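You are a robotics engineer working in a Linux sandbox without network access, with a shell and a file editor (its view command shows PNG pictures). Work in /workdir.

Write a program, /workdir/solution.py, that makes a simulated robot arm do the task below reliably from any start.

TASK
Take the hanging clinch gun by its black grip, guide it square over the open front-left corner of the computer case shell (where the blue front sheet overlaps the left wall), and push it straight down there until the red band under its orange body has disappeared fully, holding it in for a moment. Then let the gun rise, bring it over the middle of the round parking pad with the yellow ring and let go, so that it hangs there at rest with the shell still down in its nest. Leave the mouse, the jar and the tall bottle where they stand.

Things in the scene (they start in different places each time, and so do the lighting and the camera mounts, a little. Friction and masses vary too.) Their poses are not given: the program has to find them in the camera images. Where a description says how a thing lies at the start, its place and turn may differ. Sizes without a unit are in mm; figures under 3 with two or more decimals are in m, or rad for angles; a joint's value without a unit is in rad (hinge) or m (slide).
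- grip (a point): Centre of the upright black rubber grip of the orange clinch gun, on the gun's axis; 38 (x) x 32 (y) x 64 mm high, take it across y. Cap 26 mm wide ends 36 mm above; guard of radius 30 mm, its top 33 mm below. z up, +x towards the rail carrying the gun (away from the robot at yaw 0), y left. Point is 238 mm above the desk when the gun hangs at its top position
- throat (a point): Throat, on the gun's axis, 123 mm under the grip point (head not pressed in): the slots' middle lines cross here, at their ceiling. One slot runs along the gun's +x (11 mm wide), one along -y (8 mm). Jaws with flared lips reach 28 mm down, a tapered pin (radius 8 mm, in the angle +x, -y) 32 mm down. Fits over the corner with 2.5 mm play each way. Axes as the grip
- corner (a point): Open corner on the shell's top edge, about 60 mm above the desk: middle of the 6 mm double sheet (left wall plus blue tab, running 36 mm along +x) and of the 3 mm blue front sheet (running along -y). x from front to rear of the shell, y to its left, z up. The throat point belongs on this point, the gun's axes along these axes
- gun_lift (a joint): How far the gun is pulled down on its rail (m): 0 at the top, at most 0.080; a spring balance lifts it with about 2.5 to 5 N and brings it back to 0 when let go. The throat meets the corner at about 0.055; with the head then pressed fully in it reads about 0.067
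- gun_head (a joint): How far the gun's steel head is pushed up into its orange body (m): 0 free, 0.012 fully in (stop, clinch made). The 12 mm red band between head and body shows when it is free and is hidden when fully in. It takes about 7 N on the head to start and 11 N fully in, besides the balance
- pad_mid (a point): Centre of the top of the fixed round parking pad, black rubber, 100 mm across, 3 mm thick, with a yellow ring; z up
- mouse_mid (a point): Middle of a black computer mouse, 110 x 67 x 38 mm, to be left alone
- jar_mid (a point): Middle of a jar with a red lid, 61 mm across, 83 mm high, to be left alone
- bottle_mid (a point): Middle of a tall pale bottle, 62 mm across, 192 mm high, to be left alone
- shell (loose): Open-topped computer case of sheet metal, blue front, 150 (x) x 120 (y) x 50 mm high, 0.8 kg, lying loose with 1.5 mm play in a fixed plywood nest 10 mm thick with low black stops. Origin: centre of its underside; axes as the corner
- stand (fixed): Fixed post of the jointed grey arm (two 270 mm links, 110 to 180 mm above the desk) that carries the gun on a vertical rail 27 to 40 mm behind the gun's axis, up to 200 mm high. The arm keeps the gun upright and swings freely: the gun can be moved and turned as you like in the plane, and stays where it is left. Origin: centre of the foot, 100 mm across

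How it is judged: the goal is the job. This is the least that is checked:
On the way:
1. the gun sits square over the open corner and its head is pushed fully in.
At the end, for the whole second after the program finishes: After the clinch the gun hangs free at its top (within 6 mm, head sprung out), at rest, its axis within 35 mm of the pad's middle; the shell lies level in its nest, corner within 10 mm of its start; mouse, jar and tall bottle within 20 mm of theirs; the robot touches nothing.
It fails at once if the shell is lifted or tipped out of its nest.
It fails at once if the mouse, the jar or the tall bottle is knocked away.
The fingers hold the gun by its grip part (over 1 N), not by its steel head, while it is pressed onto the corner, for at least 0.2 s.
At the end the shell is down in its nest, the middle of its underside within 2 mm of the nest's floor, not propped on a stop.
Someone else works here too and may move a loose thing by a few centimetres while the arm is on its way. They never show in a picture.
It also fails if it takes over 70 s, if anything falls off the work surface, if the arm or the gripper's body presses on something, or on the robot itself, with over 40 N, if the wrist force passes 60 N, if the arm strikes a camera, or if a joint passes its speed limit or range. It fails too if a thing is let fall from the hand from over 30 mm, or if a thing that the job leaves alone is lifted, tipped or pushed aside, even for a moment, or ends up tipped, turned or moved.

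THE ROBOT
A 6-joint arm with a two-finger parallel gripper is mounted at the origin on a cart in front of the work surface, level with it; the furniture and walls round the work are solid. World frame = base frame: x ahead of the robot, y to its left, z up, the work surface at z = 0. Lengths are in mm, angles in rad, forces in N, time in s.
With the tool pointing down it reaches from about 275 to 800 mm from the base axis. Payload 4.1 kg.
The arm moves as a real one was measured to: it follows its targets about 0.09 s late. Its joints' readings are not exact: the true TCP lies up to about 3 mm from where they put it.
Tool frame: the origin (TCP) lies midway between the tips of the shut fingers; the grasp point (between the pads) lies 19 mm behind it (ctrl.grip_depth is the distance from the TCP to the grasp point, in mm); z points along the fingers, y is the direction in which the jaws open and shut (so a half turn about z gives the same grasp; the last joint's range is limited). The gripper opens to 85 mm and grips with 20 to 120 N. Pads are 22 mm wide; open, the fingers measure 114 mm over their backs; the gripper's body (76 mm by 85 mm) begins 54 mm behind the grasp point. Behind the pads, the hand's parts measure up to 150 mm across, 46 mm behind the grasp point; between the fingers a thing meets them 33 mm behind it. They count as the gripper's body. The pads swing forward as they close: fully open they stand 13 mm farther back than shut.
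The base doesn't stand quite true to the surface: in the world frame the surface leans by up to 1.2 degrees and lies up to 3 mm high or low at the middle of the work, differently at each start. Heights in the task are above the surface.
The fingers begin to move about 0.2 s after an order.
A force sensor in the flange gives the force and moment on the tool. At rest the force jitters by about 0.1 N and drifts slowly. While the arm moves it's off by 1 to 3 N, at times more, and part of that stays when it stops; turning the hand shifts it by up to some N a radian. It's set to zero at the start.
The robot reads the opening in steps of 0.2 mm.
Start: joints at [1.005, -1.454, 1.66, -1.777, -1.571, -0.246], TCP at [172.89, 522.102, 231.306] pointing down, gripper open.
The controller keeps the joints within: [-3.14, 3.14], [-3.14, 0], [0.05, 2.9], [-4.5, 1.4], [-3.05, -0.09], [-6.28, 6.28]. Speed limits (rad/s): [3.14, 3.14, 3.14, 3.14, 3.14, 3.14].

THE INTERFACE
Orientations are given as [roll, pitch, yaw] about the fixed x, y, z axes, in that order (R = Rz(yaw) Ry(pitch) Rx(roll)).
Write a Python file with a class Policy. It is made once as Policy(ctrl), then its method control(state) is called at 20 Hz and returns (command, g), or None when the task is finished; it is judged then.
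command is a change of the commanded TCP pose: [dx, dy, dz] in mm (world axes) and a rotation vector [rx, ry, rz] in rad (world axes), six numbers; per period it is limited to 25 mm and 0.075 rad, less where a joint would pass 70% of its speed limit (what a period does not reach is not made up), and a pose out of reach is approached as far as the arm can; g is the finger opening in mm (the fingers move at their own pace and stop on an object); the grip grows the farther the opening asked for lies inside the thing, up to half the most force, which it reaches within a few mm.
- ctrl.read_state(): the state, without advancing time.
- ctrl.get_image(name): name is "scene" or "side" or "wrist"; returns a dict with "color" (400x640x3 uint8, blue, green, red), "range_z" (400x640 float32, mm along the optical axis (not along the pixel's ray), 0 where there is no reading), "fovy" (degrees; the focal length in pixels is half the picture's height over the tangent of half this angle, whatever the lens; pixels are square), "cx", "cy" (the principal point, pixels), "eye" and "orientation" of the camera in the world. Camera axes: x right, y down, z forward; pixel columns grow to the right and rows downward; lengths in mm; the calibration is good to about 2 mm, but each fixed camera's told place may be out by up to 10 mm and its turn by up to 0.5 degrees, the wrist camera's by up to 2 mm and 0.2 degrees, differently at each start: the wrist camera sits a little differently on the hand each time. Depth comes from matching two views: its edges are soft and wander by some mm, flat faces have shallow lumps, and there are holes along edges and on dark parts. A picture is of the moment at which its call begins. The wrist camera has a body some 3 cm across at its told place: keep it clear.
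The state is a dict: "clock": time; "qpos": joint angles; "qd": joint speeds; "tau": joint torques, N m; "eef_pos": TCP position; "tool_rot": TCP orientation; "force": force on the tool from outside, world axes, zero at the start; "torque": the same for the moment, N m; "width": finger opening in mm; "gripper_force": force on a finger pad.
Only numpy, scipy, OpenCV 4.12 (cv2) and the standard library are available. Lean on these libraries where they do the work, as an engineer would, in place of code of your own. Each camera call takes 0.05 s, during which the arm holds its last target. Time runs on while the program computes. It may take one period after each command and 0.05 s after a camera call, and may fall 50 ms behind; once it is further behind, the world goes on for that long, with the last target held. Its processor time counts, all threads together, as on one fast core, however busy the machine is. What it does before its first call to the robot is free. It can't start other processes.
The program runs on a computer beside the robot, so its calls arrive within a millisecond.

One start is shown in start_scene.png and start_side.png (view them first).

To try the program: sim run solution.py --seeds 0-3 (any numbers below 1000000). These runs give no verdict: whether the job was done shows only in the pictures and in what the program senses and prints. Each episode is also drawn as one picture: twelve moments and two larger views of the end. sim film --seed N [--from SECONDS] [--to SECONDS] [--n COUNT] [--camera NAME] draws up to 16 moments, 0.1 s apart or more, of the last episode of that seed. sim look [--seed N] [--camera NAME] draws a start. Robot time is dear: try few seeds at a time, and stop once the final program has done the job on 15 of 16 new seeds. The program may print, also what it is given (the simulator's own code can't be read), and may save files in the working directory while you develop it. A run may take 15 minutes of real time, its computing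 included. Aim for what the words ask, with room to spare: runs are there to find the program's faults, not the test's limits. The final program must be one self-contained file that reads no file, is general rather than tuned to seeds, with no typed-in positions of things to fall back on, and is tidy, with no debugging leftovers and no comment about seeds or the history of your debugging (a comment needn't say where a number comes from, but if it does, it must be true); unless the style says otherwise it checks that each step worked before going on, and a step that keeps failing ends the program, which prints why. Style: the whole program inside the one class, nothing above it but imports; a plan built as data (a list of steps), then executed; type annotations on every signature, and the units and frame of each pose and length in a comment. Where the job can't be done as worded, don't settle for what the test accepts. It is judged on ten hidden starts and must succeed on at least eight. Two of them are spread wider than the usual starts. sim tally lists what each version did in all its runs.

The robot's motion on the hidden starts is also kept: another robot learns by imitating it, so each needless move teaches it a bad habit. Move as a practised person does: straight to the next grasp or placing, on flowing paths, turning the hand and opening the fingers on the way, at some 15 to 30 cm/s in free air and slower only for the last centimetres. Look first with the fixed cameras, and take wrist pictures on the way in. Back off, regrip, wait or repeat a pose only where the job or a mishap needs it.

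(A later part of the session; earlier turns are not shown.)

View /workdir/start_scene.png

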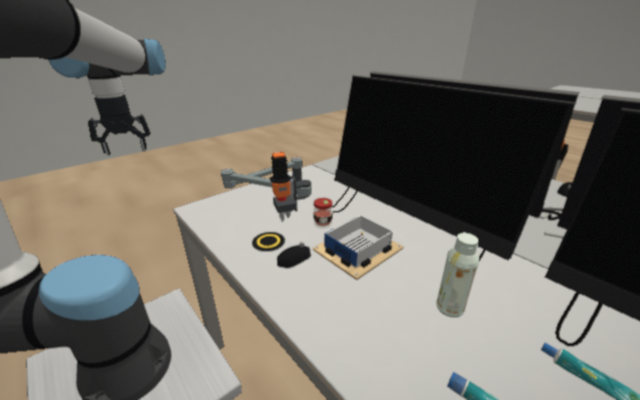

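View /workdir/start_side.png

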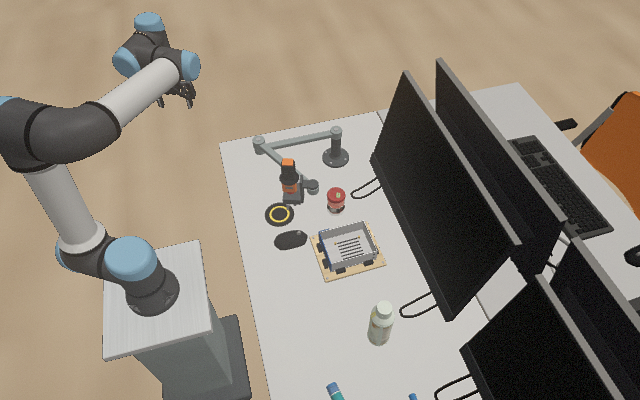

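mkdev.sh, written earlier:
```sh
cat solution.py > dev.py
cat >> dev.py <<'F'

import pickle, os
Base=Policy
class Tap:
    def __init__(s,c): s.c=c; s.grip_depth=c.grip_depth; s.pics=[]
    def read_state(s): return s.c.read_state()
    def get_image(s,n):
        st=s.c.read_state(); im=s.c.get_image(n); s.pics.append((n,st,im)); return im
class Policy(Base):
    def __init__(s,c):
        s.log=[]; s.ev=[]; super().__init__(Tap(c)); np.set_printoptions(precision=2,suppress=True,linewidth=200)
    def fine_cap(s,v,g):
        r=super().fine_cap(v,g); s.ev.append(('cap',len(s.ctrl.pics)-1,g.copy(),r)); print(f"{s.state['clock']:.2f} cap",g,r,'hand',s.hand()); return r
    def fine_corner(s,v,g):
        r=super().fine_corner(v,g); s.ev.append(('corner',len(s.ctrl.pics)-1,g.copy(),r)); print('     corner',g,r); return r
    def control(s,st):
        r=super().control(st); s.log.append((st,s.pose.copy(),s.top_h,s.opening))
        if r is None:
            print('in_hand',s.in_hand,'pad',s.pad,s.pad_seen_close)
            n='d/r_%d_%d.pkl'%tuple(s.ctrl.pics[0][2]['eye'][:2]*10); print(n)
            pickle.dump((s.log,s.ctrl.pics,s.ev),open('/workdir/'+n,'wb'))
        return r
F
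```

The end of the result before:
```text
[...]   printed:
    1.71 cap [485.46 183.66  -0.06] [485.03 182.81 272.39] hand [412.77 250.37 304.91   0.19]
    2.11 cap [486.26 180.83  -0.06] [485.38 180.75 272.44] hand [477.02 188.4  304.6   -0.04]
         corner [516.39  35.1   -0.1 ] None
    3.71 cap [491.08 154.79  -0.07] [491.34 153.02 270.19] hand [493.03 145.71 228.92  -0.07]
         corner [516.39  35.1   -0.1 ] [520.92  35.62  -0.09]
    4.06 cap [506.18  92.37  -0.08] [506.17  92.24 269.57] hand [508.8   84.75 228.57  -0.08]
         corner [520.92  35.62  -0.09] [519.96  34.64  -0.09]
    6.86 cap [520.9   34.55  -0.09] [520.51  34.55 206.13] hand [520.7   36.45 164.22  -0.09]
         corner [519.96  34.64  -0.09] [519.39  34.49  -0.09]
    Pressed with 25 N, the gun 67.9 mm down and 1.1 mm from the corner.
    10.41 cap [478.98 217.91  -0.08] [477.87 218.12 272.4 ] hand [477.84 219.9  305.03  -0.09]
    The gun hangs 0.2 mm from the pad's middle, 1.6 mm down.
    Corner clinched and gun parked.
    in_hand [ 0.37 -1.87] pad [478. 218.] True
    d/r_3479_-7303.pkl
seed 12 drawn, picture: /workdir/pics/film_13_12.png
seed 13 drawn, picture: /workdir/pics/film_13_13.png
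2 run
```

```bash
cd /workdir; python3 lg.py d/r_3119_-7039.pkl 7 9.5; python3 vw.py d/r_3119_-7039.pkl; cp a.png b.png; python3 - <<'E'
from u import *
import glob
I=[]
for f in sorted(glob.glob('d/r_*')):
    log,pics,ev=pickle.load(open(f,'rb'))
    S=[(st,im) for n,st,im in pics if n=='scene']
    col=[]
    for st,im in S[1:3]:
        u,v=proj(im,st['eef_pos']+[0,0,-80]).astype(int)
        col.append(cv2.resize(im['color'][v-40:v+40,u-30:u+30],None,fx=6,fy=6,interpolation=cv2.INTER_CUBIC))
    I.append(np.vstack(col))
cv2.imwrite('a.png',np.hstack(I))
E
```

View /workdir/b.png

View /workdir/a.png

```text
7.01 [423.3  80.7 203.4] v 107 yaw-0.26 cl14.3 [0.6 2.3 2.2] [-0.1  0.1  0. ] w31.3 g60
7.06 [423.2  80.7 208.7] v 106 yaw-0.26 cl10.1 [0.6 2.1 1.4] [-0.1  0.   0. ] w31.3 g60
7.11 [423.1  80.8 213.8] v 102 yaw-0.26 cl6.9 [-0.1  1.8  2.2] [-0.1  0.1  0.1] w31.3 g60
7.16 [423.1  80.8 218.4] v  91 yaw-0.26 cl4.7 [-1.1  1.1  2. ] [-0.2  0.1  0.1] w31.3 g60
7.21 [423.1  80.9 222.1] v  75 yaw-0.26 cl3.5 [-0.7  0.7  3.1] [-0.4  0.1  0. ] w31.3 g60
7.26 [423.2  81.5 224.9] v  57 yaw-0.26 cl3.1 [-1.   0.   3.2] [-0.5  0.1  0. ] w31.3 g60
7.31 [423.6  83.2 226.7] v  50 yaw-0.26 cl3.0 [-1.2 -0.9  3.2] [-0.6  0.1  0. ] w31.3 g60
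7.36 [424.4  86.6 227.6] v  70 yaw-0.26 cl3.0 [-1.  -1.4  3.9] [-0.6  0.1 -0. ] w31.3 g60
7.41 [425.6  91.8 228. ] v 108 yaw-0.26 cl3.0 [ 0.3 -1.5  3.3] [-0.7  0.2 -0. ] w31.3 g60
7.46 [427.3  99.  228.1] v 148 yaw-0.27 cl3.0 [-0.6 -0.9  3.6] [-0.6  0.1 -0. ] w31.3 g60
7.51 [429.4 107.9 228.1] v 183 yaw-0.26 cl3.0 [ 0.5 -0.8  3.1] [-0.5  0.1 -0. ] w31.3 g60
7.56 [431.8 118.  228. ] v 206 yaw-0.26 cl3.0 [ 0.4 -0.2  2.2] [-0.3  0.1 -0. ] w31.3 g60
7.61 [434.3 128.6 228. ] v 218 yaw-0.26 cl3.0 [-0.   0.4  3.8] [-0.3  0.1  0. ] w31.3 g60
7.66 [436.8 139.3 228. ] v 221 yaw-0.26 cl3.0 [0.1 0.5 2.7] [-0.3  0.1  0. ] w31.3 g60
7.71 [439.3 150.2 227.9] v 222 yaw-0.26 cl3.0 [-0.3  0.7  3.6] [-0.2  0.   0. ] w31.3 g60
7.76 [441.9 161.  227.9] v 222 yaw-0.26 cl3.0 [-0.   1.1  3.2] [-0.2  0.1  0. ] w31.3 g60
7.81 [444.4 171.8 227.8] v 222 yaw-0.26 cl3.0 [-0.3  1.4  3. ] [-0.2  0.1  0. ] w31.3 g60
7.86 [446.9 182.6 227.8] v 222 yaw-0.26 cl3.0 [-1.4  0.1  3.5] [-0.2  0.4  0.4] w31.3 g60
7.91 [449.3 193.3 227.7] v 220 yaw-0.26 cl3.0 [-4.5  0.9  4.6] [-0.1  1.1  1. ] w31.3 g61
7.96 [451.4 203.6 227.6] v 211 yaw-0.26 cl3.0 [-7.5  1.9  5.5] [0.1 1.7 1.5] w31.3 g61
8.01 [453.4 212.9 227.6] v 188 yaw-0.26 cl3.0 [-8.4  2.1  6.2] [0.3 2.3 1.9] w31.3 g62
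8.06 [455.  220.5 227.5] v 155 yaw-0.26 cl3.0 [-11.3   2.6   7. ] [0.5 2.6 2.2] w31.3 g62
8.11 [456.1 226.1 227.5] v 116 yaw-0.26 cl3.0 [-11.8   3.4   7.2] [0.6 2.9 2.4] w31.3 g63
8.16 [456.8 229.8 227.5] v  75 yaw-0.26 cl3.0 [-12.8   3.5   7.4] [0.6 3.1 2.5] w31.3 g63
8.21 [457.2 231.7 227.5] v  39 yaw-0.26 cl3.0 [-12.6   3.2   7.6] [0.5 3.2 2.6] w31.3 g63
8.26 [457.4 232.5 227.5] v  16 yaw-0.26 cl3.0 [-13.    2.4   8. ] [0.4 3.2 2.6] w31.3 g63
8.31 [457.4 232.7 227.5] v   4 yaw-0.26 cl3.0 [-13.3   1.8   8.1] [0.3 3.3 2.6] w31.3 g64
8.36 [457.4 232.7 227.6] v   1 yaw-0.26 cl3.0 [-13.6   1.7   7.8] [0.3 3.3 2.6] w31.3 g64
8.41 [458.1 232.4 227.5] v  14 yaw-0.26 cl3.0 [0.7 1.  0.5] [-0.1 -0.   0. ] w37.2 g0
8.46 [458.2 232.3 227.4] v   4 yaw-0.26 cl2.9 [0.3 1.2 0. ] [-0.  0.  0.] w44.5 g0
8.51 [458.3 232.2 227.4] v   2 yaw-0.26 cl2.2 [ 0.5  1.7 -0.2] [-0.1  0.   0. ] w51.9 g0
8.56 [458.3 232.2 227.5] v   1 yaw-0.26 cl0.3 [ 0.2  1.4 -0.2] [-0.1  0.   0. ] w59.3 g0
8.61 [458.3 232.2 227.9] v   9 yaw-0.26 cl-3.2 [ 0.2  1.6 -0.7] [-0.1  0.   0. ] w63.8 g0
8.66 [458.2 232.2 229.2] v  26 yaw-0.26 cl-8.3 [-0.1  1.6 -0.4] [-0.  0.  0.] w63.9 g0
8.71 [458.1 232.2 231.9] v  53 yaw-0.26 cl-15.0 [ 0.3  1.3 -1.4] [-0.1  0.   0. ] w63.9 g0
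8.76 [458.1 232.2 236. ] v  83 yaw-0.26 cl-22.9 [ 0.5  1.6 -1.1] [-0.1  0.   0. ] w63.9 g0
8.81 [458.  232.2 241.8] v 115 yaw-0.26 cl-31.4 [-0.1  1.8 -0.6] [-0.1  0.   0. ] w63.9 g0
8.86 [457.9 232.3 248.9] v 142 yaw-0.26 cl-40.1 [-0.9  2.4 -0.6] [-0.1 -0.   0.1] w63.9 g0
8.91 [457.9 232.3 257. ] v 161 yaw-0.26 cl-48.6 [ 0.1  1.5 -0.1] [-0.1  0.   0. ] w63.9 g0
8.96 [457.8 232.4 265.5] v 170 yaw-0.26 cl-56.5 [-0.2  0.7 -0.4] [-0.1  0.   0. ] w63.9 g0
9.01 [457.7 232.5 274. ] v 170 yaw-0.26 cl-63.2 [-0.2  0.6 -0.1] [-0.1  0.   0. ] w63.9 g0
9.06 [457.6 232.6 282.2] v 163 yaw-0.26 cl-68.3 [0.4 2.5 1.1] [-0.1 -0.   0.1] w63.9 g0
9.11 [457.5 232.6 289.5] v 146 yaw-0.26 cl-71.8 [0.1 1.3 0.7] [-0.  0.  0.] w63.9 g0
9.16 [457.5 232.7 295.5] v 120 yaw-0.26 cl-73.7 [0.5 1.  0.5] [-0.  0.  0.] w63.9 g0
9.21 [457.4 232.7 299.9] v  88 yaw-0.26 cl-74.4 [-0.   1.2  1. ] [-0.  0.  0.] w63.9 g0
9.26 [457.4 232.7 302.7] v  57 yaw-0.26 cl-74.5 [0.3 1.  0.6] [-0.  0.  0.] w63.9 g0
9.31 [457.3 232.7 304.2] v  30 yaw-0.26 cl-74.5 [0.5 1.6 0.7] [-0.1  0.   0. ] w63.9 g0
9.36 [457.3 232.7 304.7] v  11 yaw-0.26 cl-74.5 [0.2 1.4 0.4] [-0.  0.  0.] w63.9 g0
9.41 [457.2 232.7 304.9] v   3 yaw-0.26 cl-74.5 [-0.2  1.4 -0. ] [-0.  0.  0.] w63.9 g0
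```

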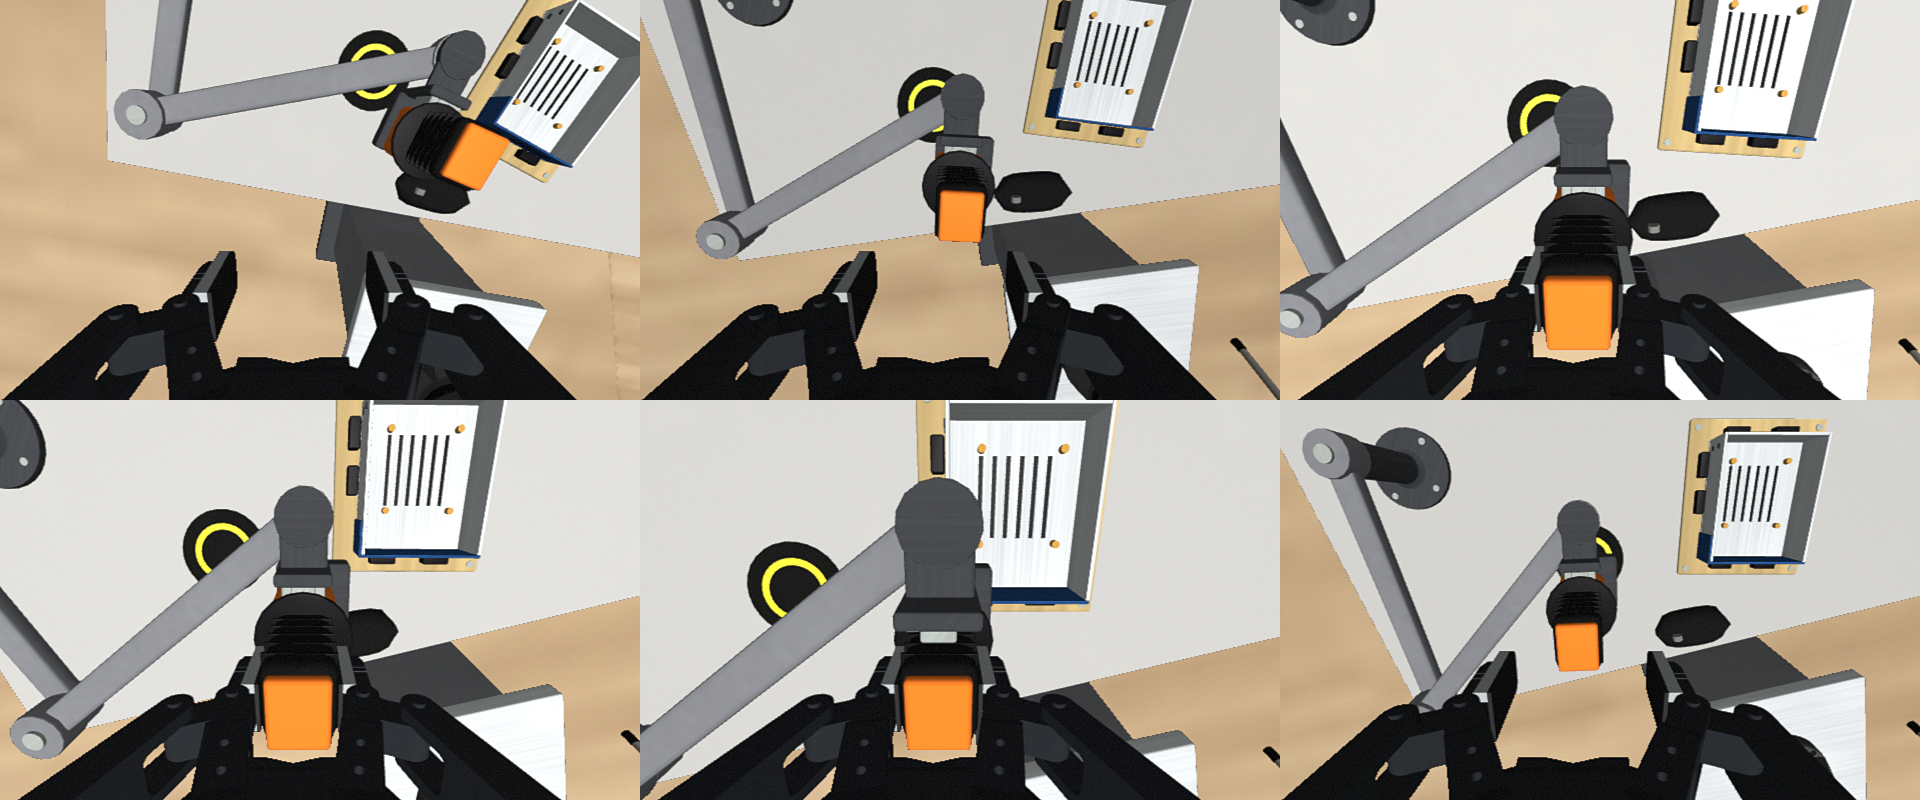

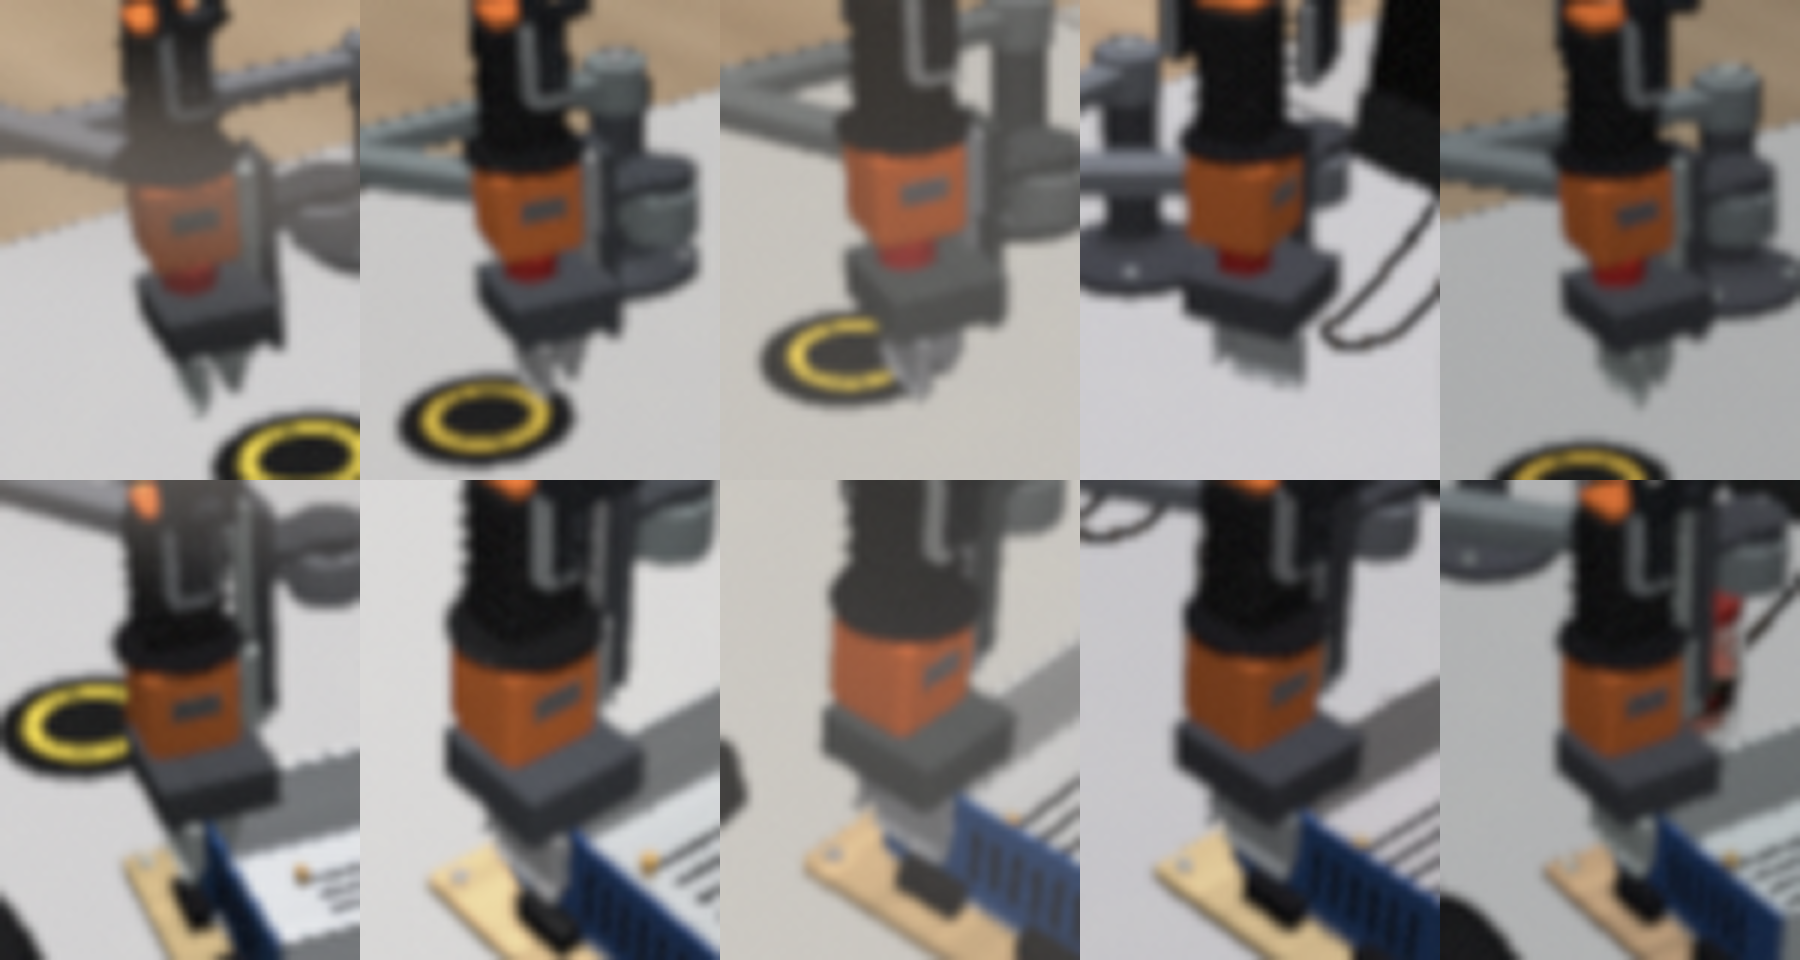

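```bash
cd /workdir; python3 - <<'E'
from u import *
L=pickle.load(open('d/w0.pkl','rb'))
im=L[1][1];c=plane(im);P=cloud(im);h=P[...,2]-P[...,:2]@c[:2]-c[2]
for v,u in((180,185),(100,80),(246,76),(104,299)): print(P[v,u].round(1),h[v-1:v+2,u-1:u+2].mean())
s=open('solution.py').read()
def rep(a,b):
    global s
    assert s.count(a)==1,a
    s=s.replace(a,b)
rep('''    # Shell: heights''','''    # Jointed arm: link length and the heights of the links' tops above the desk (mm).
    LINK = 270.0
    OUTER_LINK_H = 165.0
    INNER_LINK_H = 139.0
    LEAST_FOLD = 0.7  # angle at the hub (rad) at which the outer link touches the gun
    LEAST_SPAN = 90.0  # from hub to post, with the rail clear of the post (mm)

    # Shell: heights''')
rep("-450.0, 500.0)","-450.0, 560.0)")
rep('''        self.pad_seen_close = False
''','''        self.pad_seen_close = False
        self.post = None  # [x, y] of the stand's post (desk frame, mm)
        self.elbow_side = 1.0  # +1 if the elbow lies to the left, seen from the hub towards the post
        self.cap_top = self.CAP_H  # cap's height with the gun at its top, as the wrist camera measures it (mm)
''')
rep('''"""Find the gun, the shell and, if it shows, the pad with the fixed cameras."""''','''"""Find the gun, its stand, the shell and, if it shows, the pad with the fixed cameras."""''')
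rep('''        return "the shell is not in sight" if self.corner is None else None
''','''        self.note_stand(views)
        return "the shell is not in sight" if self.corner is None else None
''')
rep('''        self.note_corner(view)
        yield from self.until_within(8.0)''','''        self.cap_top = cap[2]
        self.note_corner(view)
        yield from self.until_within(8.0)''')
s=s.replace("self.CAP_H - cap[2]","self.cap_top - cap[2]")
rep('''        self.carry(np.r_[self.pad, self.goal[3]])''','''        self.carry(np.r_[self.pad, self.parking_yaw()])''')
rep('''    def room(self''','''    def parking_yaw(self) -> float:
        """The yaw nearest to the present one at which the jointed arm leaves the gun free over the pad."""
        yaws = self.goal[3] + np.array(sorted(np.arange(-1.0, 1.01, 0.05), key=abs))
        to_post = self.post - self.pad - self.HUB_X * np.c_[np.cos(yaws), np.sin(yaws)]
        span = np.linalg.norm(to_post, axis=1)
        link = np.arctan2(to_post[:, 1], to_post[:, 0]) + self.elbow_side * np.arccos(np.minimum(span / (2 * self.LINK), 1.0))
        fold = np.arccos(-np.cos(link - yaws))
        slack = np.minimum(self.HUB_X * (fold - self.LEAST_FOLD), span - self.LEAST_SPAN)  # mm
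        return float(yaws[np.argmax(slack >= min(20.0, slack.max()))])

    def room(self''')
rep('''    def note_gun(self''','''    def note_stand(self, views: list) -> None:
        """Follow the two links from the gun's hub to the elbow and on to the post."""
        points = np.vstack([view.points[view.valid] for view in views])
        angles = np.radians(np.arange(360.0))
        ways = np.c_[np.cos(angles), np.sin(angles)]
        back = -self.turn(self.gun[2])[:, 0]
        joints = [self.gun[:2] - self.HUB_X * back]
        for height in (self.OUTER_LINK_H, self.INNER_LINK_H):
            tree = cKDTree(points[np.abs(points[:, 2] - height) < 10.0, :2])
            stations = joints[-1] + ways[:, None] * np.linspace(0.25, 1.0, 12)[:, None] * self.LINK
            gaps = np.minimum(tree.query(stations, distance_upper_bound=25.0)[0], 25.0).mean(axis=1)
            gaps = gaussian_filter1d(gaps, 3.0, mode="wrap")
            way = ways[np.argmin(np.where(ways @ back < 0.97, gaps, np.inf))]
            joints.append(joints[-1] + self.LINK * way)
            back = -way
        hub, elbow, self.post = joints
        self.elbow_side = np.sign(np.linalg.det([self.post - hub, elbow - hub]))

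    def note_gun(self''')
a=s.index("    def rim_edges"); b=s.index("    def note_stand")
s=s[:a]+'''    def rim_edges(self, view: SimpleNamespace, shell: np.ndarray, reach: float) -> tuple:
        """Offsets (mm, outwards) of the rim's edges from a guessed place of the shell's middle.

        Also returns, for each, how it depends on a shift [x, y, yaw] of the shell in its own frame.
        """
        terms, misses = [], []
        offsets = np.arange(-reach - 2.0, reach + 2.1, 0.25)
        eye = self.to_desk(view.eye, view.plane)
        half_x, half_y = np.array(self.SHELL_SIZE) / 2
        walls = (("rear", (1, 0), half_x, half_y), ("left", (0, 1), half_y, half_x),
                 ("front", (-1, 0), half_x, half_y), ("right", (0, -1), half_y, half_x))
        for name, out, half_depth, half_length in walls:
            wall = np.r_[shell[:2], shell[2] + np.arctan2(out[1], out[0])]
            centre = half_depth - self.SHEET / 2
            eye_out = (eye[:2] - shell[:2]) @ self.turn(wall[2])[:, 0] - centre
            # Each edge: the side of the sheet it lies on, and the mix of blue, green and red that drops there.
            edges = []
            if abs(eye_out) > 0.08 * (eye[2] - self.RIM_H):  # from bright top to dark face, unless edge-on
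                edges.append((np.sign(eye_out), (1.0, 0.0, 0.0)))
            if name == "front":  # from blue top to whatever lies beyond it
                edges.append((-np.sign(eye_out), (1.0, 0.0, -1.0)))
            end = half_length - (42.0 if name == "left" else 8.0)  # short of the corners and the tab
            stations = np.arange(12.0 - half_length, end - 3.0, 8.0)
            along = (stations[:, None] + np.arange(-3.5, 4.0)).ravel()
            for side, mix in edges:
                strip = self.rectify(view, wall, self.RIM_H, centre + side * self.SHEET / 2 + offsets, along)
                profiles = np.maximum(strip @ mix, 0.0).reshape(len(offsets), -1, 8).mean(axis=2)
                for drop, station in zip(-side * gaussian_filter1d(profiles, 2.0, axis=0, order=1).T, stations):
                    peaks = offsets[find_peaks(drop, height=max(0.6, 0.3 * drop.max()))[0]]
                    if len(peaks):
                        terms.append([*out, -station])
                        misses.append(min(peaks, key=abs))
        return np.reshape(terms, (-1, 3)), np.array(misses)

'''+s[b:]
rep("from scipy.spatial import","from scipy.signal import find_peaks\nfrom scipy.spatial import")
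rep("fitted to the edges where the walls' bright tops meet their dark faces.","fitted to the edges of the shell's rim in a wrist picture.")
rep("Any, Callable, Gen","Any, Gen")
open('solution.py','w').write(s)
E
cat > off2.py <<'E'
from off import *
import glob
rng=np.random.default_rng(0)
for f in sorted(glob.glob('d/r_*')):
    log,pics,ev=pickle.load(open(f,'rb'))
    p=Policy(C({n:im for n,st,im in pics[:2]},pics[0][1])); list(p.survey())
    last=[e for e in ev if e[0]=='corner' and e[3] is not None][-1][3]
    p.goal[3]=last[2]; post=p.post
    V=[p.look('side'),p.look('scene')]; p.note_obstacles(V); o=p.obstacles; o=o[np.linalg.norm(o[:,:2]-post,axis=1)<70]
    print(f,'post',post,np.median(o,0) if len(o) else None,p.elbow_side,'park',last[2].round(2),round(p.parking_yaw(),2) if p.pad is not None else None)
    for k,i,g,r in ev:
        if k!='corner': continue
        p.ctrl=C({'wrist':pics[i][2]},pics[i][1]); v=p.look('wrist'); t=time.process_time(); n=p.fine_corner(v,g); t=time.process_time()-t
        res=[p.fine_corner(v,last+rng.uniform(-1,1,3)*[14,14,.07]) for _ in range(20)]
        print('  ',r,n,round(t,3),'none',sum(x is None for x in res),'wrong',sum(x is not None and n is not None and np.linalg.norm(x[:2]-n[:2])>1 for x in res))
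E
OMP_NUM_THREADS=1 python3 off2.py
```

```text
[487.1 255.9 175.1] 165.4424785865638
[549.4 366.4 147.5] 137.65015509772778
[409.2 364.2 181.1] 171.9709569943399
[567.3 152.8 187.1] 180.20836987667545
d/r_3119_-7039.pkl post [635.013 415.632] [625.353 408.49   89.732] 1.0 park -0.27 0.08
   None [426.723  79.237  -0.265] 0.01 none 0 wrong 0
   None [427.073  78.752  -0.264] 0.009 none 0 wrong 5
   [426.451  78.74   -0.264] [426.533  78.621  -0.263] 0.012 none 1 wrong 2
   [426.446  78.439  -0.267] [426.524  78.445  -0.267] 0.011 none 0 wrong 8
d/r_3259_-7194.pkl post [661.159 373.593] [658.488 362.503  89.963] 1.0 park -0.04 -0.04
   [ 416.507 -118.547   -0.044] [ 416.585 -118.758   -0.041] 0.013 none 3 wrong 2
   [ 415.797 -119.389   -0.044] [ 415.969 -119.452   -0.043] 0.012 none 0 wrong 0
   [ 415.531 -119.987   -0.044] [ 415.648 -120.121   -0.043] 0.012 none 0 wrong 0
   [ 414.757 -119.605   -0.041] [ 414.907 -119.685   -0.039] 0.01 none 0 wrong 7
d/r_3368_-6900.pkl post [681.563 333.679] [670.744 305.793  88.676] 1.0 park 0.11 0.11
   [459.639 -84.642   0.112] [459.827 -84.742   0.113] 0.012 none 0 wrong 1
   [459.006 -85.42    0.111] [459.243 -85.452   0.112] 0.012 none 2 wrong 2
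   [458.517 -85.954   0.112] [458.622 -85.941   0.112] 0.012 none 1 wrong 0
   [457.944 -86.252   0.112] [458.123 -86.213   0.111] 0.01 none 0 wrong 7
d/r_3395_-7140.pkl post [658.086 346.815] [645.552 336.535  94.481] 1.0 park -0.03 -0.03
   [530.089 -84.235  -0.026] [530.159 -84.337  -0.025] 0.011 none 0 wrong 1
   [528.201 -84.878  -0.027] [528.276 -84.994  -0.025] 0.012 none 0 wrong 0
   [527.768 -85.204  -0.026] [527.839 -85.198  -0.026] 0.012 none 2 wrong 1
   [527.14  -84.623  -0.026] [527.106 -84.695  -0.025] 0.01 none 0 wrong 8
d/r_3479_-7303.pkl post [681.707 371.202] [675.84  355.645  90.105] 1.0 park -0.09 -0.09
   None [521.545  35.894  -0.09 ] 0.01 none 4 wrong 0
   [520.917  35.623  -0.092] [520.985  35.424  -0.09 ] 0.011 none 0 wrong 1
   [519.955  34.645  -0.089] [520.576  34.814  -0.092] 0.012 none 0 wrong 0
   [519.388  34.491  -0.088] [519.482  34.357  -0.086] 0.009 none 1 wrong 10
```

```bash
cd /workdir; python3 - <<'E'
s=open('solution.py').read()
def rep(a,b):
    global s
    assert s.count(a)==1,a
    s=s.replace(a,b)
a=s.index("        for reach in (16.0"); b=s.index("    def rim_edges")
s=s[:a]+'''        for reach, swing in ((26.0, 0.14), (3.0, 0.02)):
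            middle = corner[:2] + self.turn(corner[2]) @ self.SHELL_MID
            terms, misses = self.rim_edges(view, np.r_[middle, corner[2]], reach)
            keep = np.abs(terms @ self.vote(terms, misses, reach, swing) - misses) < 1.3
            if (np.abs(terms[keep, :2]).sum(axis=0) < 7).any():
                return None
            shift = np.linalg.lstsq(terms[keep], misses[keep], rcond=None)[0]
            yaw = corner[2] + shift[2]
            corner = np.r_[middle + self.turn(corner[2]) @ shift[:2] - self.turn(yaw) @ self.SHELL_MID, yaw]
        return corner if keep.sum() >= 24 else None

    @staticmethod
    def vote(terms: np.ndarray, misses: np.ndarray, reach: float, swing: float) -> np.ndarray:
        """The shift [x, y, yaw], within a reach (mm) and swing (rad), that the most edges agree with."""
        shifts, yaws = np.arange(-reach, reach + 0.1, 0.5), np.arange(-swing, swing + 0.001, 0.01)
        votes = []
        for axis in (0, 1):
            rows = terms[:, axis] != 0
            wanted = (misses[rows] - np.outer(yaws, terms[rows, 2])) * terms[rows, axis]
            votes.append(np.maximum(1.0 - np.abs(wanted[..., None] - shifts) / 1.5, 0.0).sum(axis=1))
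        best = np.argmax(votes[0].max(axis=1) + votes[1].max(axis=1))
        return np.array([shifts[votes[0][best].argmax()], shifts[votes[1][best].argmax()], yaws[best]])

'''+s[b:]
rep('''                    peaks = offsets[find_peaks(drop, height=max(0.6, 0.3 * drop.max()))[0]]
                    if len(peaks):
                        terms.append([*out, -station])
                        misses.append(min(peaks, key=abs))
''','''                    for peak in find_peaks(drop, height=max(0.6, 0.2 * drop.max()))[0]:
                        terms.append([*out, -station])
                        misses.append(offsets[peak])
''')
rep("of the rim's edges from","of the rim's candidate edges from")
rep("INNER_LINK_H = 139.0","INNER_LINK_H = 138.0")
open('solution.py','w').write(s)
E
OMP_NUM_THREADS=1 python3 off2.py
```

```text
d/r_3119_-7039.pkl post [635.013 415.632] [625.353 408.49   89.732] 1.0 park -0.27 0.08
   None [427.51   79.169  -0.266] 0.01 none 0 wrong 0
   None [427.053  78.723  -0.264] 0.009 none 0 wrong 0
   [426.451  78.74   -0.264] [426.583  78.651  -0.264] 0.012 none 0 wrong 0
   [426.446  78.439  -0.267] [425.273  74.03   -0.266] 0.009 none 0 wrong 10
d/r_3259_-7194.pkl post [661.159 373.593] [658.488 362.503  89.963] 1.0 park -0.04 -0.04
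   [ 416.507 -118.547   -0.044] [ 416.655 -118.712   -0.041] 0.012 none 0 wrong 0
   [ 415.797 -119.389   -0.044] [ 415.969 -119.522   -0.043] 0.012 none 0 wrong 0
   [ 415.531 -119.987   -0.044] [ 415.645 -120.205   -0.041] 0.012 none 0 wrong 0
   [ 414.757 -119.605   -0.041] [ 415.113 -119.562   -0.041] 0.009 none 0 wrong 9
d/r_3368_-6900.pkl post [681.522 338.391] [670.744 305.793  88.676] 1.0 park 0.11 0.11
   [459.639 -84.642   0.112] [459.814 -84.761   0.113] 0.012 none 0 wrong 0
   [459.006 -85.42    0.111] [459.247 -85.467   0.112] 0.011 none 0 wrong 0
   [458.517 -85.954   0.112] [458.624 -85.968   0.112] 0.011 none 0 wrong 0
   [457.944 -86.252   0.112] [458.61  -90.67    0.111] 0.009 none 0 wrong 9
d/r_3395_-7140.pkl post [658.086 346.815] [645.552 336.535  94.481] 1.0 park -0.03 -0.03
   [530.089 -84.235  -0.026] [530.164 -84.325  -0.025] 0.012 none 0 wrong 0
   [528.201 -84.878  -0.027] [528.292 -84.974  -0.026] 0.013 none 0 wrong 0
   [527.768 -85.204  -0.026] [527.851 -85.19   -0.026] 0.012 none 0 wrong 0
   [527.14  -84.623  -0.026] [527.119 -84.706  -0.025] 0.01 none 0 wrong 10
d/r_3479_-7303.pkl post [681.707 371.202] [675.84  355.645  90.105] 1.0 park -0.09 -0.09
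   None [521.548  35.925  -0.091] 0.011 none 0 wrong 0
   [520.917  35.623  -0.092] [521.025  35.478  -0.091] 0.012 none 0 wrong 0
   [519.955  34.645  -0.089] [520.281  34.628  -0.089] 0.012 none 0 wrong 0
   [519.388  34.491  -0.088] [519.109  29.917  -0.086] 0.01 none 0 wrong 5
```

```bash
cd /workdir; python3 - <<'E'
s=open('solution.py').read()
a="edges.append((np.sign(eye_out), (1.0, 0.0, 0.0)))"
assert a in s
s=s.replace(a,'edges.append((np.sign(eye_out), (1.0, 0.0, 0.0) if name == "front" else (0.0, 0.0, 1.0)))')
open('solution.py','w').write(s)
E
OMP_NUM_THREADS=1 python3 off2.py
# fault injection: a deliberate alignment error on the first push
sh mkdev.sh; cp dev.py inj.py; cat >> inj.py <<'E'
Dev=Policy
class Policy(Dev):
    n=0
    def clinch(s):
        s.n+=1
        if s.n==1:
            k=int(s.ctrl.pics[0][2]['eye'][0]*10)
            e=[4.5,-4.5,0] if k==3119 else [-8,7,0]
            s.move_across(s.goal[[0,1,3]]+e,100.); yield from s.settle()
        return (yield from super().clinch())
E
mkdir -p d/old; mv d/r_* d/old; sim run inj.py --seeds 12-13
```

```text
d/r_3119_-7039.pkl post [635.013 415.632] [625.353 408.49   89.732] 1.0 park -0.27 0.08
   None [427.51   79.169  -0.266] 0.011 none 0 wrong 0
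   None [427.053  78.723  -0.264] 0.011 none 0 wrong 0
   [426.451  78.74   -0.264] [426.568  78.646  -0.263] 0.015 none 0 wrong 0
   [426.446  78.439  -0.267] [426.491  78.425  -0.267] 0.011 none 0 wrong 0
d/r_3259_-7194.pkl post [661.159 373.593] [658.488 362.503  89.963] 1.0 park -0.04 -0.04
   [ 416.507 -118.547   -0.044] [ 416.655 -118.712   -0.041] 0.014 none 0 wrong 0
   [ 415.797 -119.389   -0.044] [ 415.982 -119.515   -0.043] 0.017 none 0 wrong 0
   [ 415.531 -119.987   -0.044] [ 415.639 -120.195   -0.042] 0.014 none 0 wrong 0
   [ 414.757 -119.605   -0.041] [ 414.784 -124.753   -0.04 ] 0.012 none 0 wrong 11
d/r_3368_-6900.pkl post [681.522 338.391] [670.744 305.793  88.676] 1.0 park 0.11 0.11
   [459.639 -84.642   0.112] [459.831 -84.748   0.113] 0.012 none 0 wrong 0
   [459.006 -85.42    0.111] [459.25  -85.437   0.112] 0.012 none 0 wrong 0
   [458.517 -85.954   0.112] [458.588 -85.966   0.113] 0.013 none 0 wrong 0
   [457.944 -86.252   0.112] [458.09  -86.149   0.111] 0.01 none 0 wrong 0
d/r_3395_-7140.pkl post [658.086 346.815] [645.552 336.535  94.481] 1.0 park -0.03 -0.03
   [530.089 -84.235  -0.026] [530.145 -84.349  -0.025] 0.014 none 0 wrong 0
   [528.201 -84.878  -0.027] [528.285 -84.975  -0.026] 0.013 none 0 wrong 0
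   [527.768 -85.204  -0.026] [527.819 -85.222  -0.026] 0.013 none 0 wrong 0
   [527.14  -84.623  -0.026] [527.103 -84.691  -0.025] 0.012 none 0 wrong 0
d/r_3479_-7303.pkl post [681.707 371.202] [675.84  355.645  90.105] 1.0 park -0.09 -0.09
   None [521.573  35.961  -0.091] 0.01 none 0 wrong 0
   [520.917  35.623  -0.092] [521.025  35.478  -0.091] 0.013 none 0 wrong 0
   [519.955  34.645  -0.089] [520.277  34.616  -0.089] 0.013 none 0 wrong 0
   [519.388  34.491  -0.088] [519.583  34.444  -0.088] 0.011 none 0 wrong 0
seed 12: ran (13.46 s, 0.06 s of it while the program computed)
  peaks (forces smoothed over 0.04 s; joint_speed as a share of its limit): {'wrist_N': 32.08, 'joint_speed': 0.21}
  printed:
    1.46 cap [397.44 209.97  -0.2 ] [396.95 209.43 274.93] hand [337.23 283.06 305.21   0.15]
    1.86 cap [398.05 208.29  -0.2 ] [397.04 208.36 275.  ] hand [390.4  215.7  304.7   -0.17]
         corner [429.19  80.15  -0.31] [427.53  79.15  -0.27]
    3.36 cap [399.71 197.41  -0.2 ] [399.98 196.85 273.87] hand [401.3  190.86 229.78  -0.21]
         corner [427.53  79.15  -0.27] [427.11  78.76  -0.26]
    3.71 cap [413.62 138.73  -0.23] [413.74 138.7  272.05] hand [415.62 129.24 228.54  -0.24]
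         corner [427.11  78.76  -0.26] [426.59  78.76  -0.26]
    clinch the corner, try 1: the jaws caught 17 mm short of the seat
    6.11 cap [431.11  74.22  -0.26] [431.17  73.95 272.06] hand [430.77  74.83 228.71  -0.26]
         corner [426.59  78.76  -0.26] [428.36  78.57  -0.28]
    8.71 cap [429.37  78.41  -0.28] [429.    78.51 208.11] hand [428.97  79.3  164.57  -0.28]
         corner [428.36  78.57  -0.28] [428.21  78.37  -0.28]
    Pressed with 29 N, the gun 66.9 mm down and 0.8 mm from the corner.
    12.11 cap [462.55 230.21   0.08] [461.54 230.26 274.99] hand [461.37 230.7  305.01   0.07]
    The gun hangs 0.5 mm from the pad's middle, 0.0 mm down.
    Corner clinched and gun parked.
    in_hand [ 0.62 -0.75] pad [462. 230.] True
    d/r_3119_-7039.pkl
seed 13: ran (14.11 s, 0.06 s of it while the program computed)
  peaks (forces smoothed over 0.04 s; joint_speed as a share of its limit): {'wrist_N': 28.27, 'joint_speed': 0.2}
  printed:
    1.71 cap [485.54 183.59  -0.06] [485.12 182.86 272.38] hand [412.8  250.35 304.91   0.19]
    2.11 cap [486.1  180.8   -0.06] [485.22 180.73 272.46] hand [477.09 188.44 304.59  -0.04]
         corner [516.4   35.09  -0.1 ] [521.57  35.94  -0.09]
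    3.71 cap [491.87 154.93  -0.06] [492.21 153.07 270.22] hand [494.16 145.9  228.93  -0.06]
         corner [521.57  35.94  -0.09] [521.03  35.44  -0.09]
    4.06 cap [507.27  92.39  -0.08] [507.21  92.32 269.55] hand [509.27  84.76 228.55  -0.08]
         corner [521.03  35.44  -0.09] [520.42  34.7   -0.09]
    clinch the corner, try 1: the jaws caught 18 mm short of the seat
    6.56 cap [512.7   41.54  -0.09] [512.7   41.54 269.83] hand [512.47  43.47 228.7   -0.09]
         corner [520.42  34.7   -0.09] [518.41  35.43  -0.08]
    9.21 cap [519.36  35.34  -0.08] [519.15  35.36 206.15] hand [519.12  37.27 164.22  -0.08]
         corner [518.41  35.43  -0.08] [518.11  35.48  -0.08]
    Pressed with 25 N, the gun 66.3 mm down and 1.0 mm from the corner.
    12.76 cap [478.94 217.9   -0.07] [477.95 218.09 272.44] hand [477.8  219.95 305.02  -0.08]
    The gun hangs 0.1 mm from the pad's middle, 0.0 mm down.
    Corner clinched and gun parked.
    in_hand [ 0.4 -1.9] pad [478. 218.] True
    d/r_3479_-7303.pkl
seed 12 drawn, picture: /workdir/pics/film_15_12.png
seed 13 drawn, picture: /workdir/pics/film_15_13.png
2 run
```

```bash
cd /workdir; python3 - <<'E'
s=open('solution.py').read()
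def rep(a,b):
    global s
    assert s.count(a)==1,a
    s=s.replace(a,b)
rep("terms, misses = self.rim_edges","terms, misses, weights = self.rim_edges")
rep("self.vote(terms, misses, reach","self.vote(terms, misses, weights, reach")
rep("misses: np.ndarray, reach","misses: np.ndarray, weights: np.ndarray, reach")
rep("votes.append(np.maximum(1.0 - np.abs(wanted[..., None] - shifts) / 1.5, 0.0).sum(axis=1))","votes.append(weights[rows] @ np.maximum(1.0 - np.abs(wanted[..., None] - shifts) / 1.5, 0.0))")
rep("terms, misses = [], []","terms, misses, weights = [], [], []")
rep("misses.append(offsets[peak])\n","misses.append(offsets[peak])\n                        weights.append(drop[peak] / drop.max())\n")
rep("np.array(misses)\n","np.array(misses), np.array(weights)\n")
rep('''        Also returns, for each, how it depends on a shift [x, y, yaw] of the shell in its own frame.
''','''        Returns how each depends on a shift [x, y, yaw] of the shell in its own frame, the offsets,
        and the edges' relative strengths.
''')
open('solution.py','w').write(s)
E
mv d/r_3119* d/r_i12.pkl; mv d/r_3479* d/r_i13.pkl; cp d/old/* d/; OMP_NUM_THREADS=1 python3 off2.py | cut -c1-130; python3 - <<'E'
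from off import *
log,pics,ev=pickle.load(open('d/r_i12.pkl','rb'))
p=Policy(C({n:im for n,st,im in pics[:2]},pics[0][1])); list(p.survey())
for n,st,im in pics:
    if n=='wrist': p.ctrl=C({n:im},st); print(p.rough_corner([p.look(n)]))
a=np.linspace(0,6.28,40)
for jar in ([700,60],[590,20],[560,20],[520,0]):
    p.obstacles=np.c_[jar[0]+30*np.cos(a),jar[1]+30*np.sin(a),a*0+83]
    p.pose=np.r_[520,150,228,0,0,0,0.];p.halt();t=time.process_time();p.carry(np.array([510,-130,0.1]));t=time.process_time()-t
    path=p.pose+np.cumsum(p.strokes[0],0); print(jar,round(t,3),path[:,0].min(),path[:,0].max(),path[-1,:2],p.room(path[:,[0,1,3]]),np.linalg.norm(np.array(p.strokes[0])[:,:2],axis=1).max())
E
```

```text
d/r_3119_-7039.pkl post [635.013 415.632] [625.353 408.49   89.732] 1.0 park -0.27 0.08
   None [427.51   79.169  -0.266] 0.012 none 0 wrong 0
   None [427.053  78.723  -0.264] 0.012 none 0 wrong 0
   [426.451  78.74   -0.264] [426.568  78.646  -0.263] 0.015 none 0 wrong 0
   [426.446  78.439  -0.267] [426.491  78.425  -0.267] 0.01 none 0 wrong 0
d/r_3259_-7194.pkl post [661.159 373.593] [658.488 362.503  89.963] 1.0 park -0.04 -0.04
   [ 416.507 -118.547   -0.044] [ 416.655 -118.712   -0.041] 0.013 none 0 wrong 5
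   [ 415.797 -119.389   -0.044] [ 415.982 -119.515   -0.043] 0.014 none 0 wrong 0
   [ 415.531 -119.987   -0.044] [ 415.639 -120.195   -0.042] 0.014 none 0 wrong 0
   [ 414.757 -119.605   -0.041] [ 415.03  -119.643   -0.04 ] 0.011 none 0 wrong 0
d/r_3368_-6900.pkl post [681.522 338.391] [670.744 305.793  88.676] 1.0 park 0.11 0.11
   [459.639 -84.642   0.112] [459.831 -84.748   0.113] 0.013 none 0 wrong 0
   [459.006 -85.42    0.111] [459.25  -85.437   0.112] 0.013 none 0 wrong 0
   [458.517 -85.954   0.112] [458.588 -85.966   0.113] 0.014 none 0 wrong 0
   [457.944 -86.252   0.112] [458.09  -86.149   0.111] 0.011 none 0 wrong 0
d/r_3395_-7140.pkl post [658.086 346.815] [645.552 336.535  94.481] 1.0 park -0.03 -0.03
   [530.089 -84.235  -0.026] [530.145 -84.349  -0.025] 0.014 none 0 wrong 0
   [528.201 -84.878  -0.027] [528.285 -84.975  -0.026] 0.013 none 0 wrong 0
   [527.768 -85.204  -0.026] [527.819 -85.222  -0.026] 0.013 none 0 wrong 0
   [527.14  -84.623  -0.026] [527.103 -84.691  -0.025] 0.011 none 0 wrong 0
d/r_3479_-7303.pkl post [681.707 371.202] [675.84  355.645  90.105] 1.0 park -0.09 -0.09
   None [521.573  35.961  -0.091] 0.011 none 0 wrong 0
   [520.917  35.623  -0.092] [521.025  35.478  -0.091] 0.014 none 0 wrong 0
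   [519.955  34.645  -0.089] [520.277  34.616  -0.089] 0.015 none 0 wrong 0
   [519.388  34.491  -0.088] [519.583  34.444  -0.088] 0.011 none 0 wrong 0
d/r_i12.pkl post [635.013 415.632] [625.353 408.49   89.732] 1.0 park -0.28 0.07
   [427.53   79.152  -0.266] [427.53   79.152  -0.266] 0.012 none 0 wrong 0
   [427.111  78.756  -0.265] [427.111  78.756  -0.265] 0.01 none 0 wrong 0
   [426.586  78.759  -0.264] [426.586  78.759  -0.264] 0.013 none 0 wrong 0
   [428.356  78.57   -0.275] [428.356  78.57   -0.275] 0.011 none 0 wrong 0
   [428.212  78.368  -0.276] [428.212  78.368  -0.276] 0.011 none 0 wrong 0
d/r_i13.pkl post [681.707 371.202] [675.84  355.645  90.105] 1.0 park -0.08 -0.08
   [521.57   35.941  -0.091] [521.57   35.941  -0.091] 0.011 none 0 wrong 0
   [521.027  35.441  -0.09 ] [521.027  35.441  -0.09 ] 0.014 none 0 wrong 0
   [520.416  34.702  -0.09 ] [520.416  34.702  -0.09 ] 0.014 none 0 wrong 0
   [518.409  35.435  -0.083] [518.409  35.435  -0.083] 0.012 none 0 wrong 0
   [518.113  35.478  -0.082] [518.113  35.478  -0.082] 0.01 none 0 wrong 0
[427.156  77.897  -0.262]
[428.255  78.093  -0.262]
[426.207  77.295  -0.262]
[426.335  79.916  -0.262]
[426.296  77.717  -0.262]
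[427.862  79.061  -0.262]
[427.947  79.481  -0.262]
[700, 60] 0.002 510.0 519.9961570560806 [ 510. -130.] 102.62618434842457 11.207140580897537
[590, 20] 0.002 484.8149352146267 519.9554347537836 [ 510. -130.] 22.890580524258866 10.420410961093813
[560, 20] 0.001 454.9393335999804 519.9225917192033 [ 510. -130.] 21.055090818607447 10.739350561785972
[520, 0] 0.001 510.0 604.9426568912795 [ 510. -130.] 25.48191562251847 11.657887076468025
```

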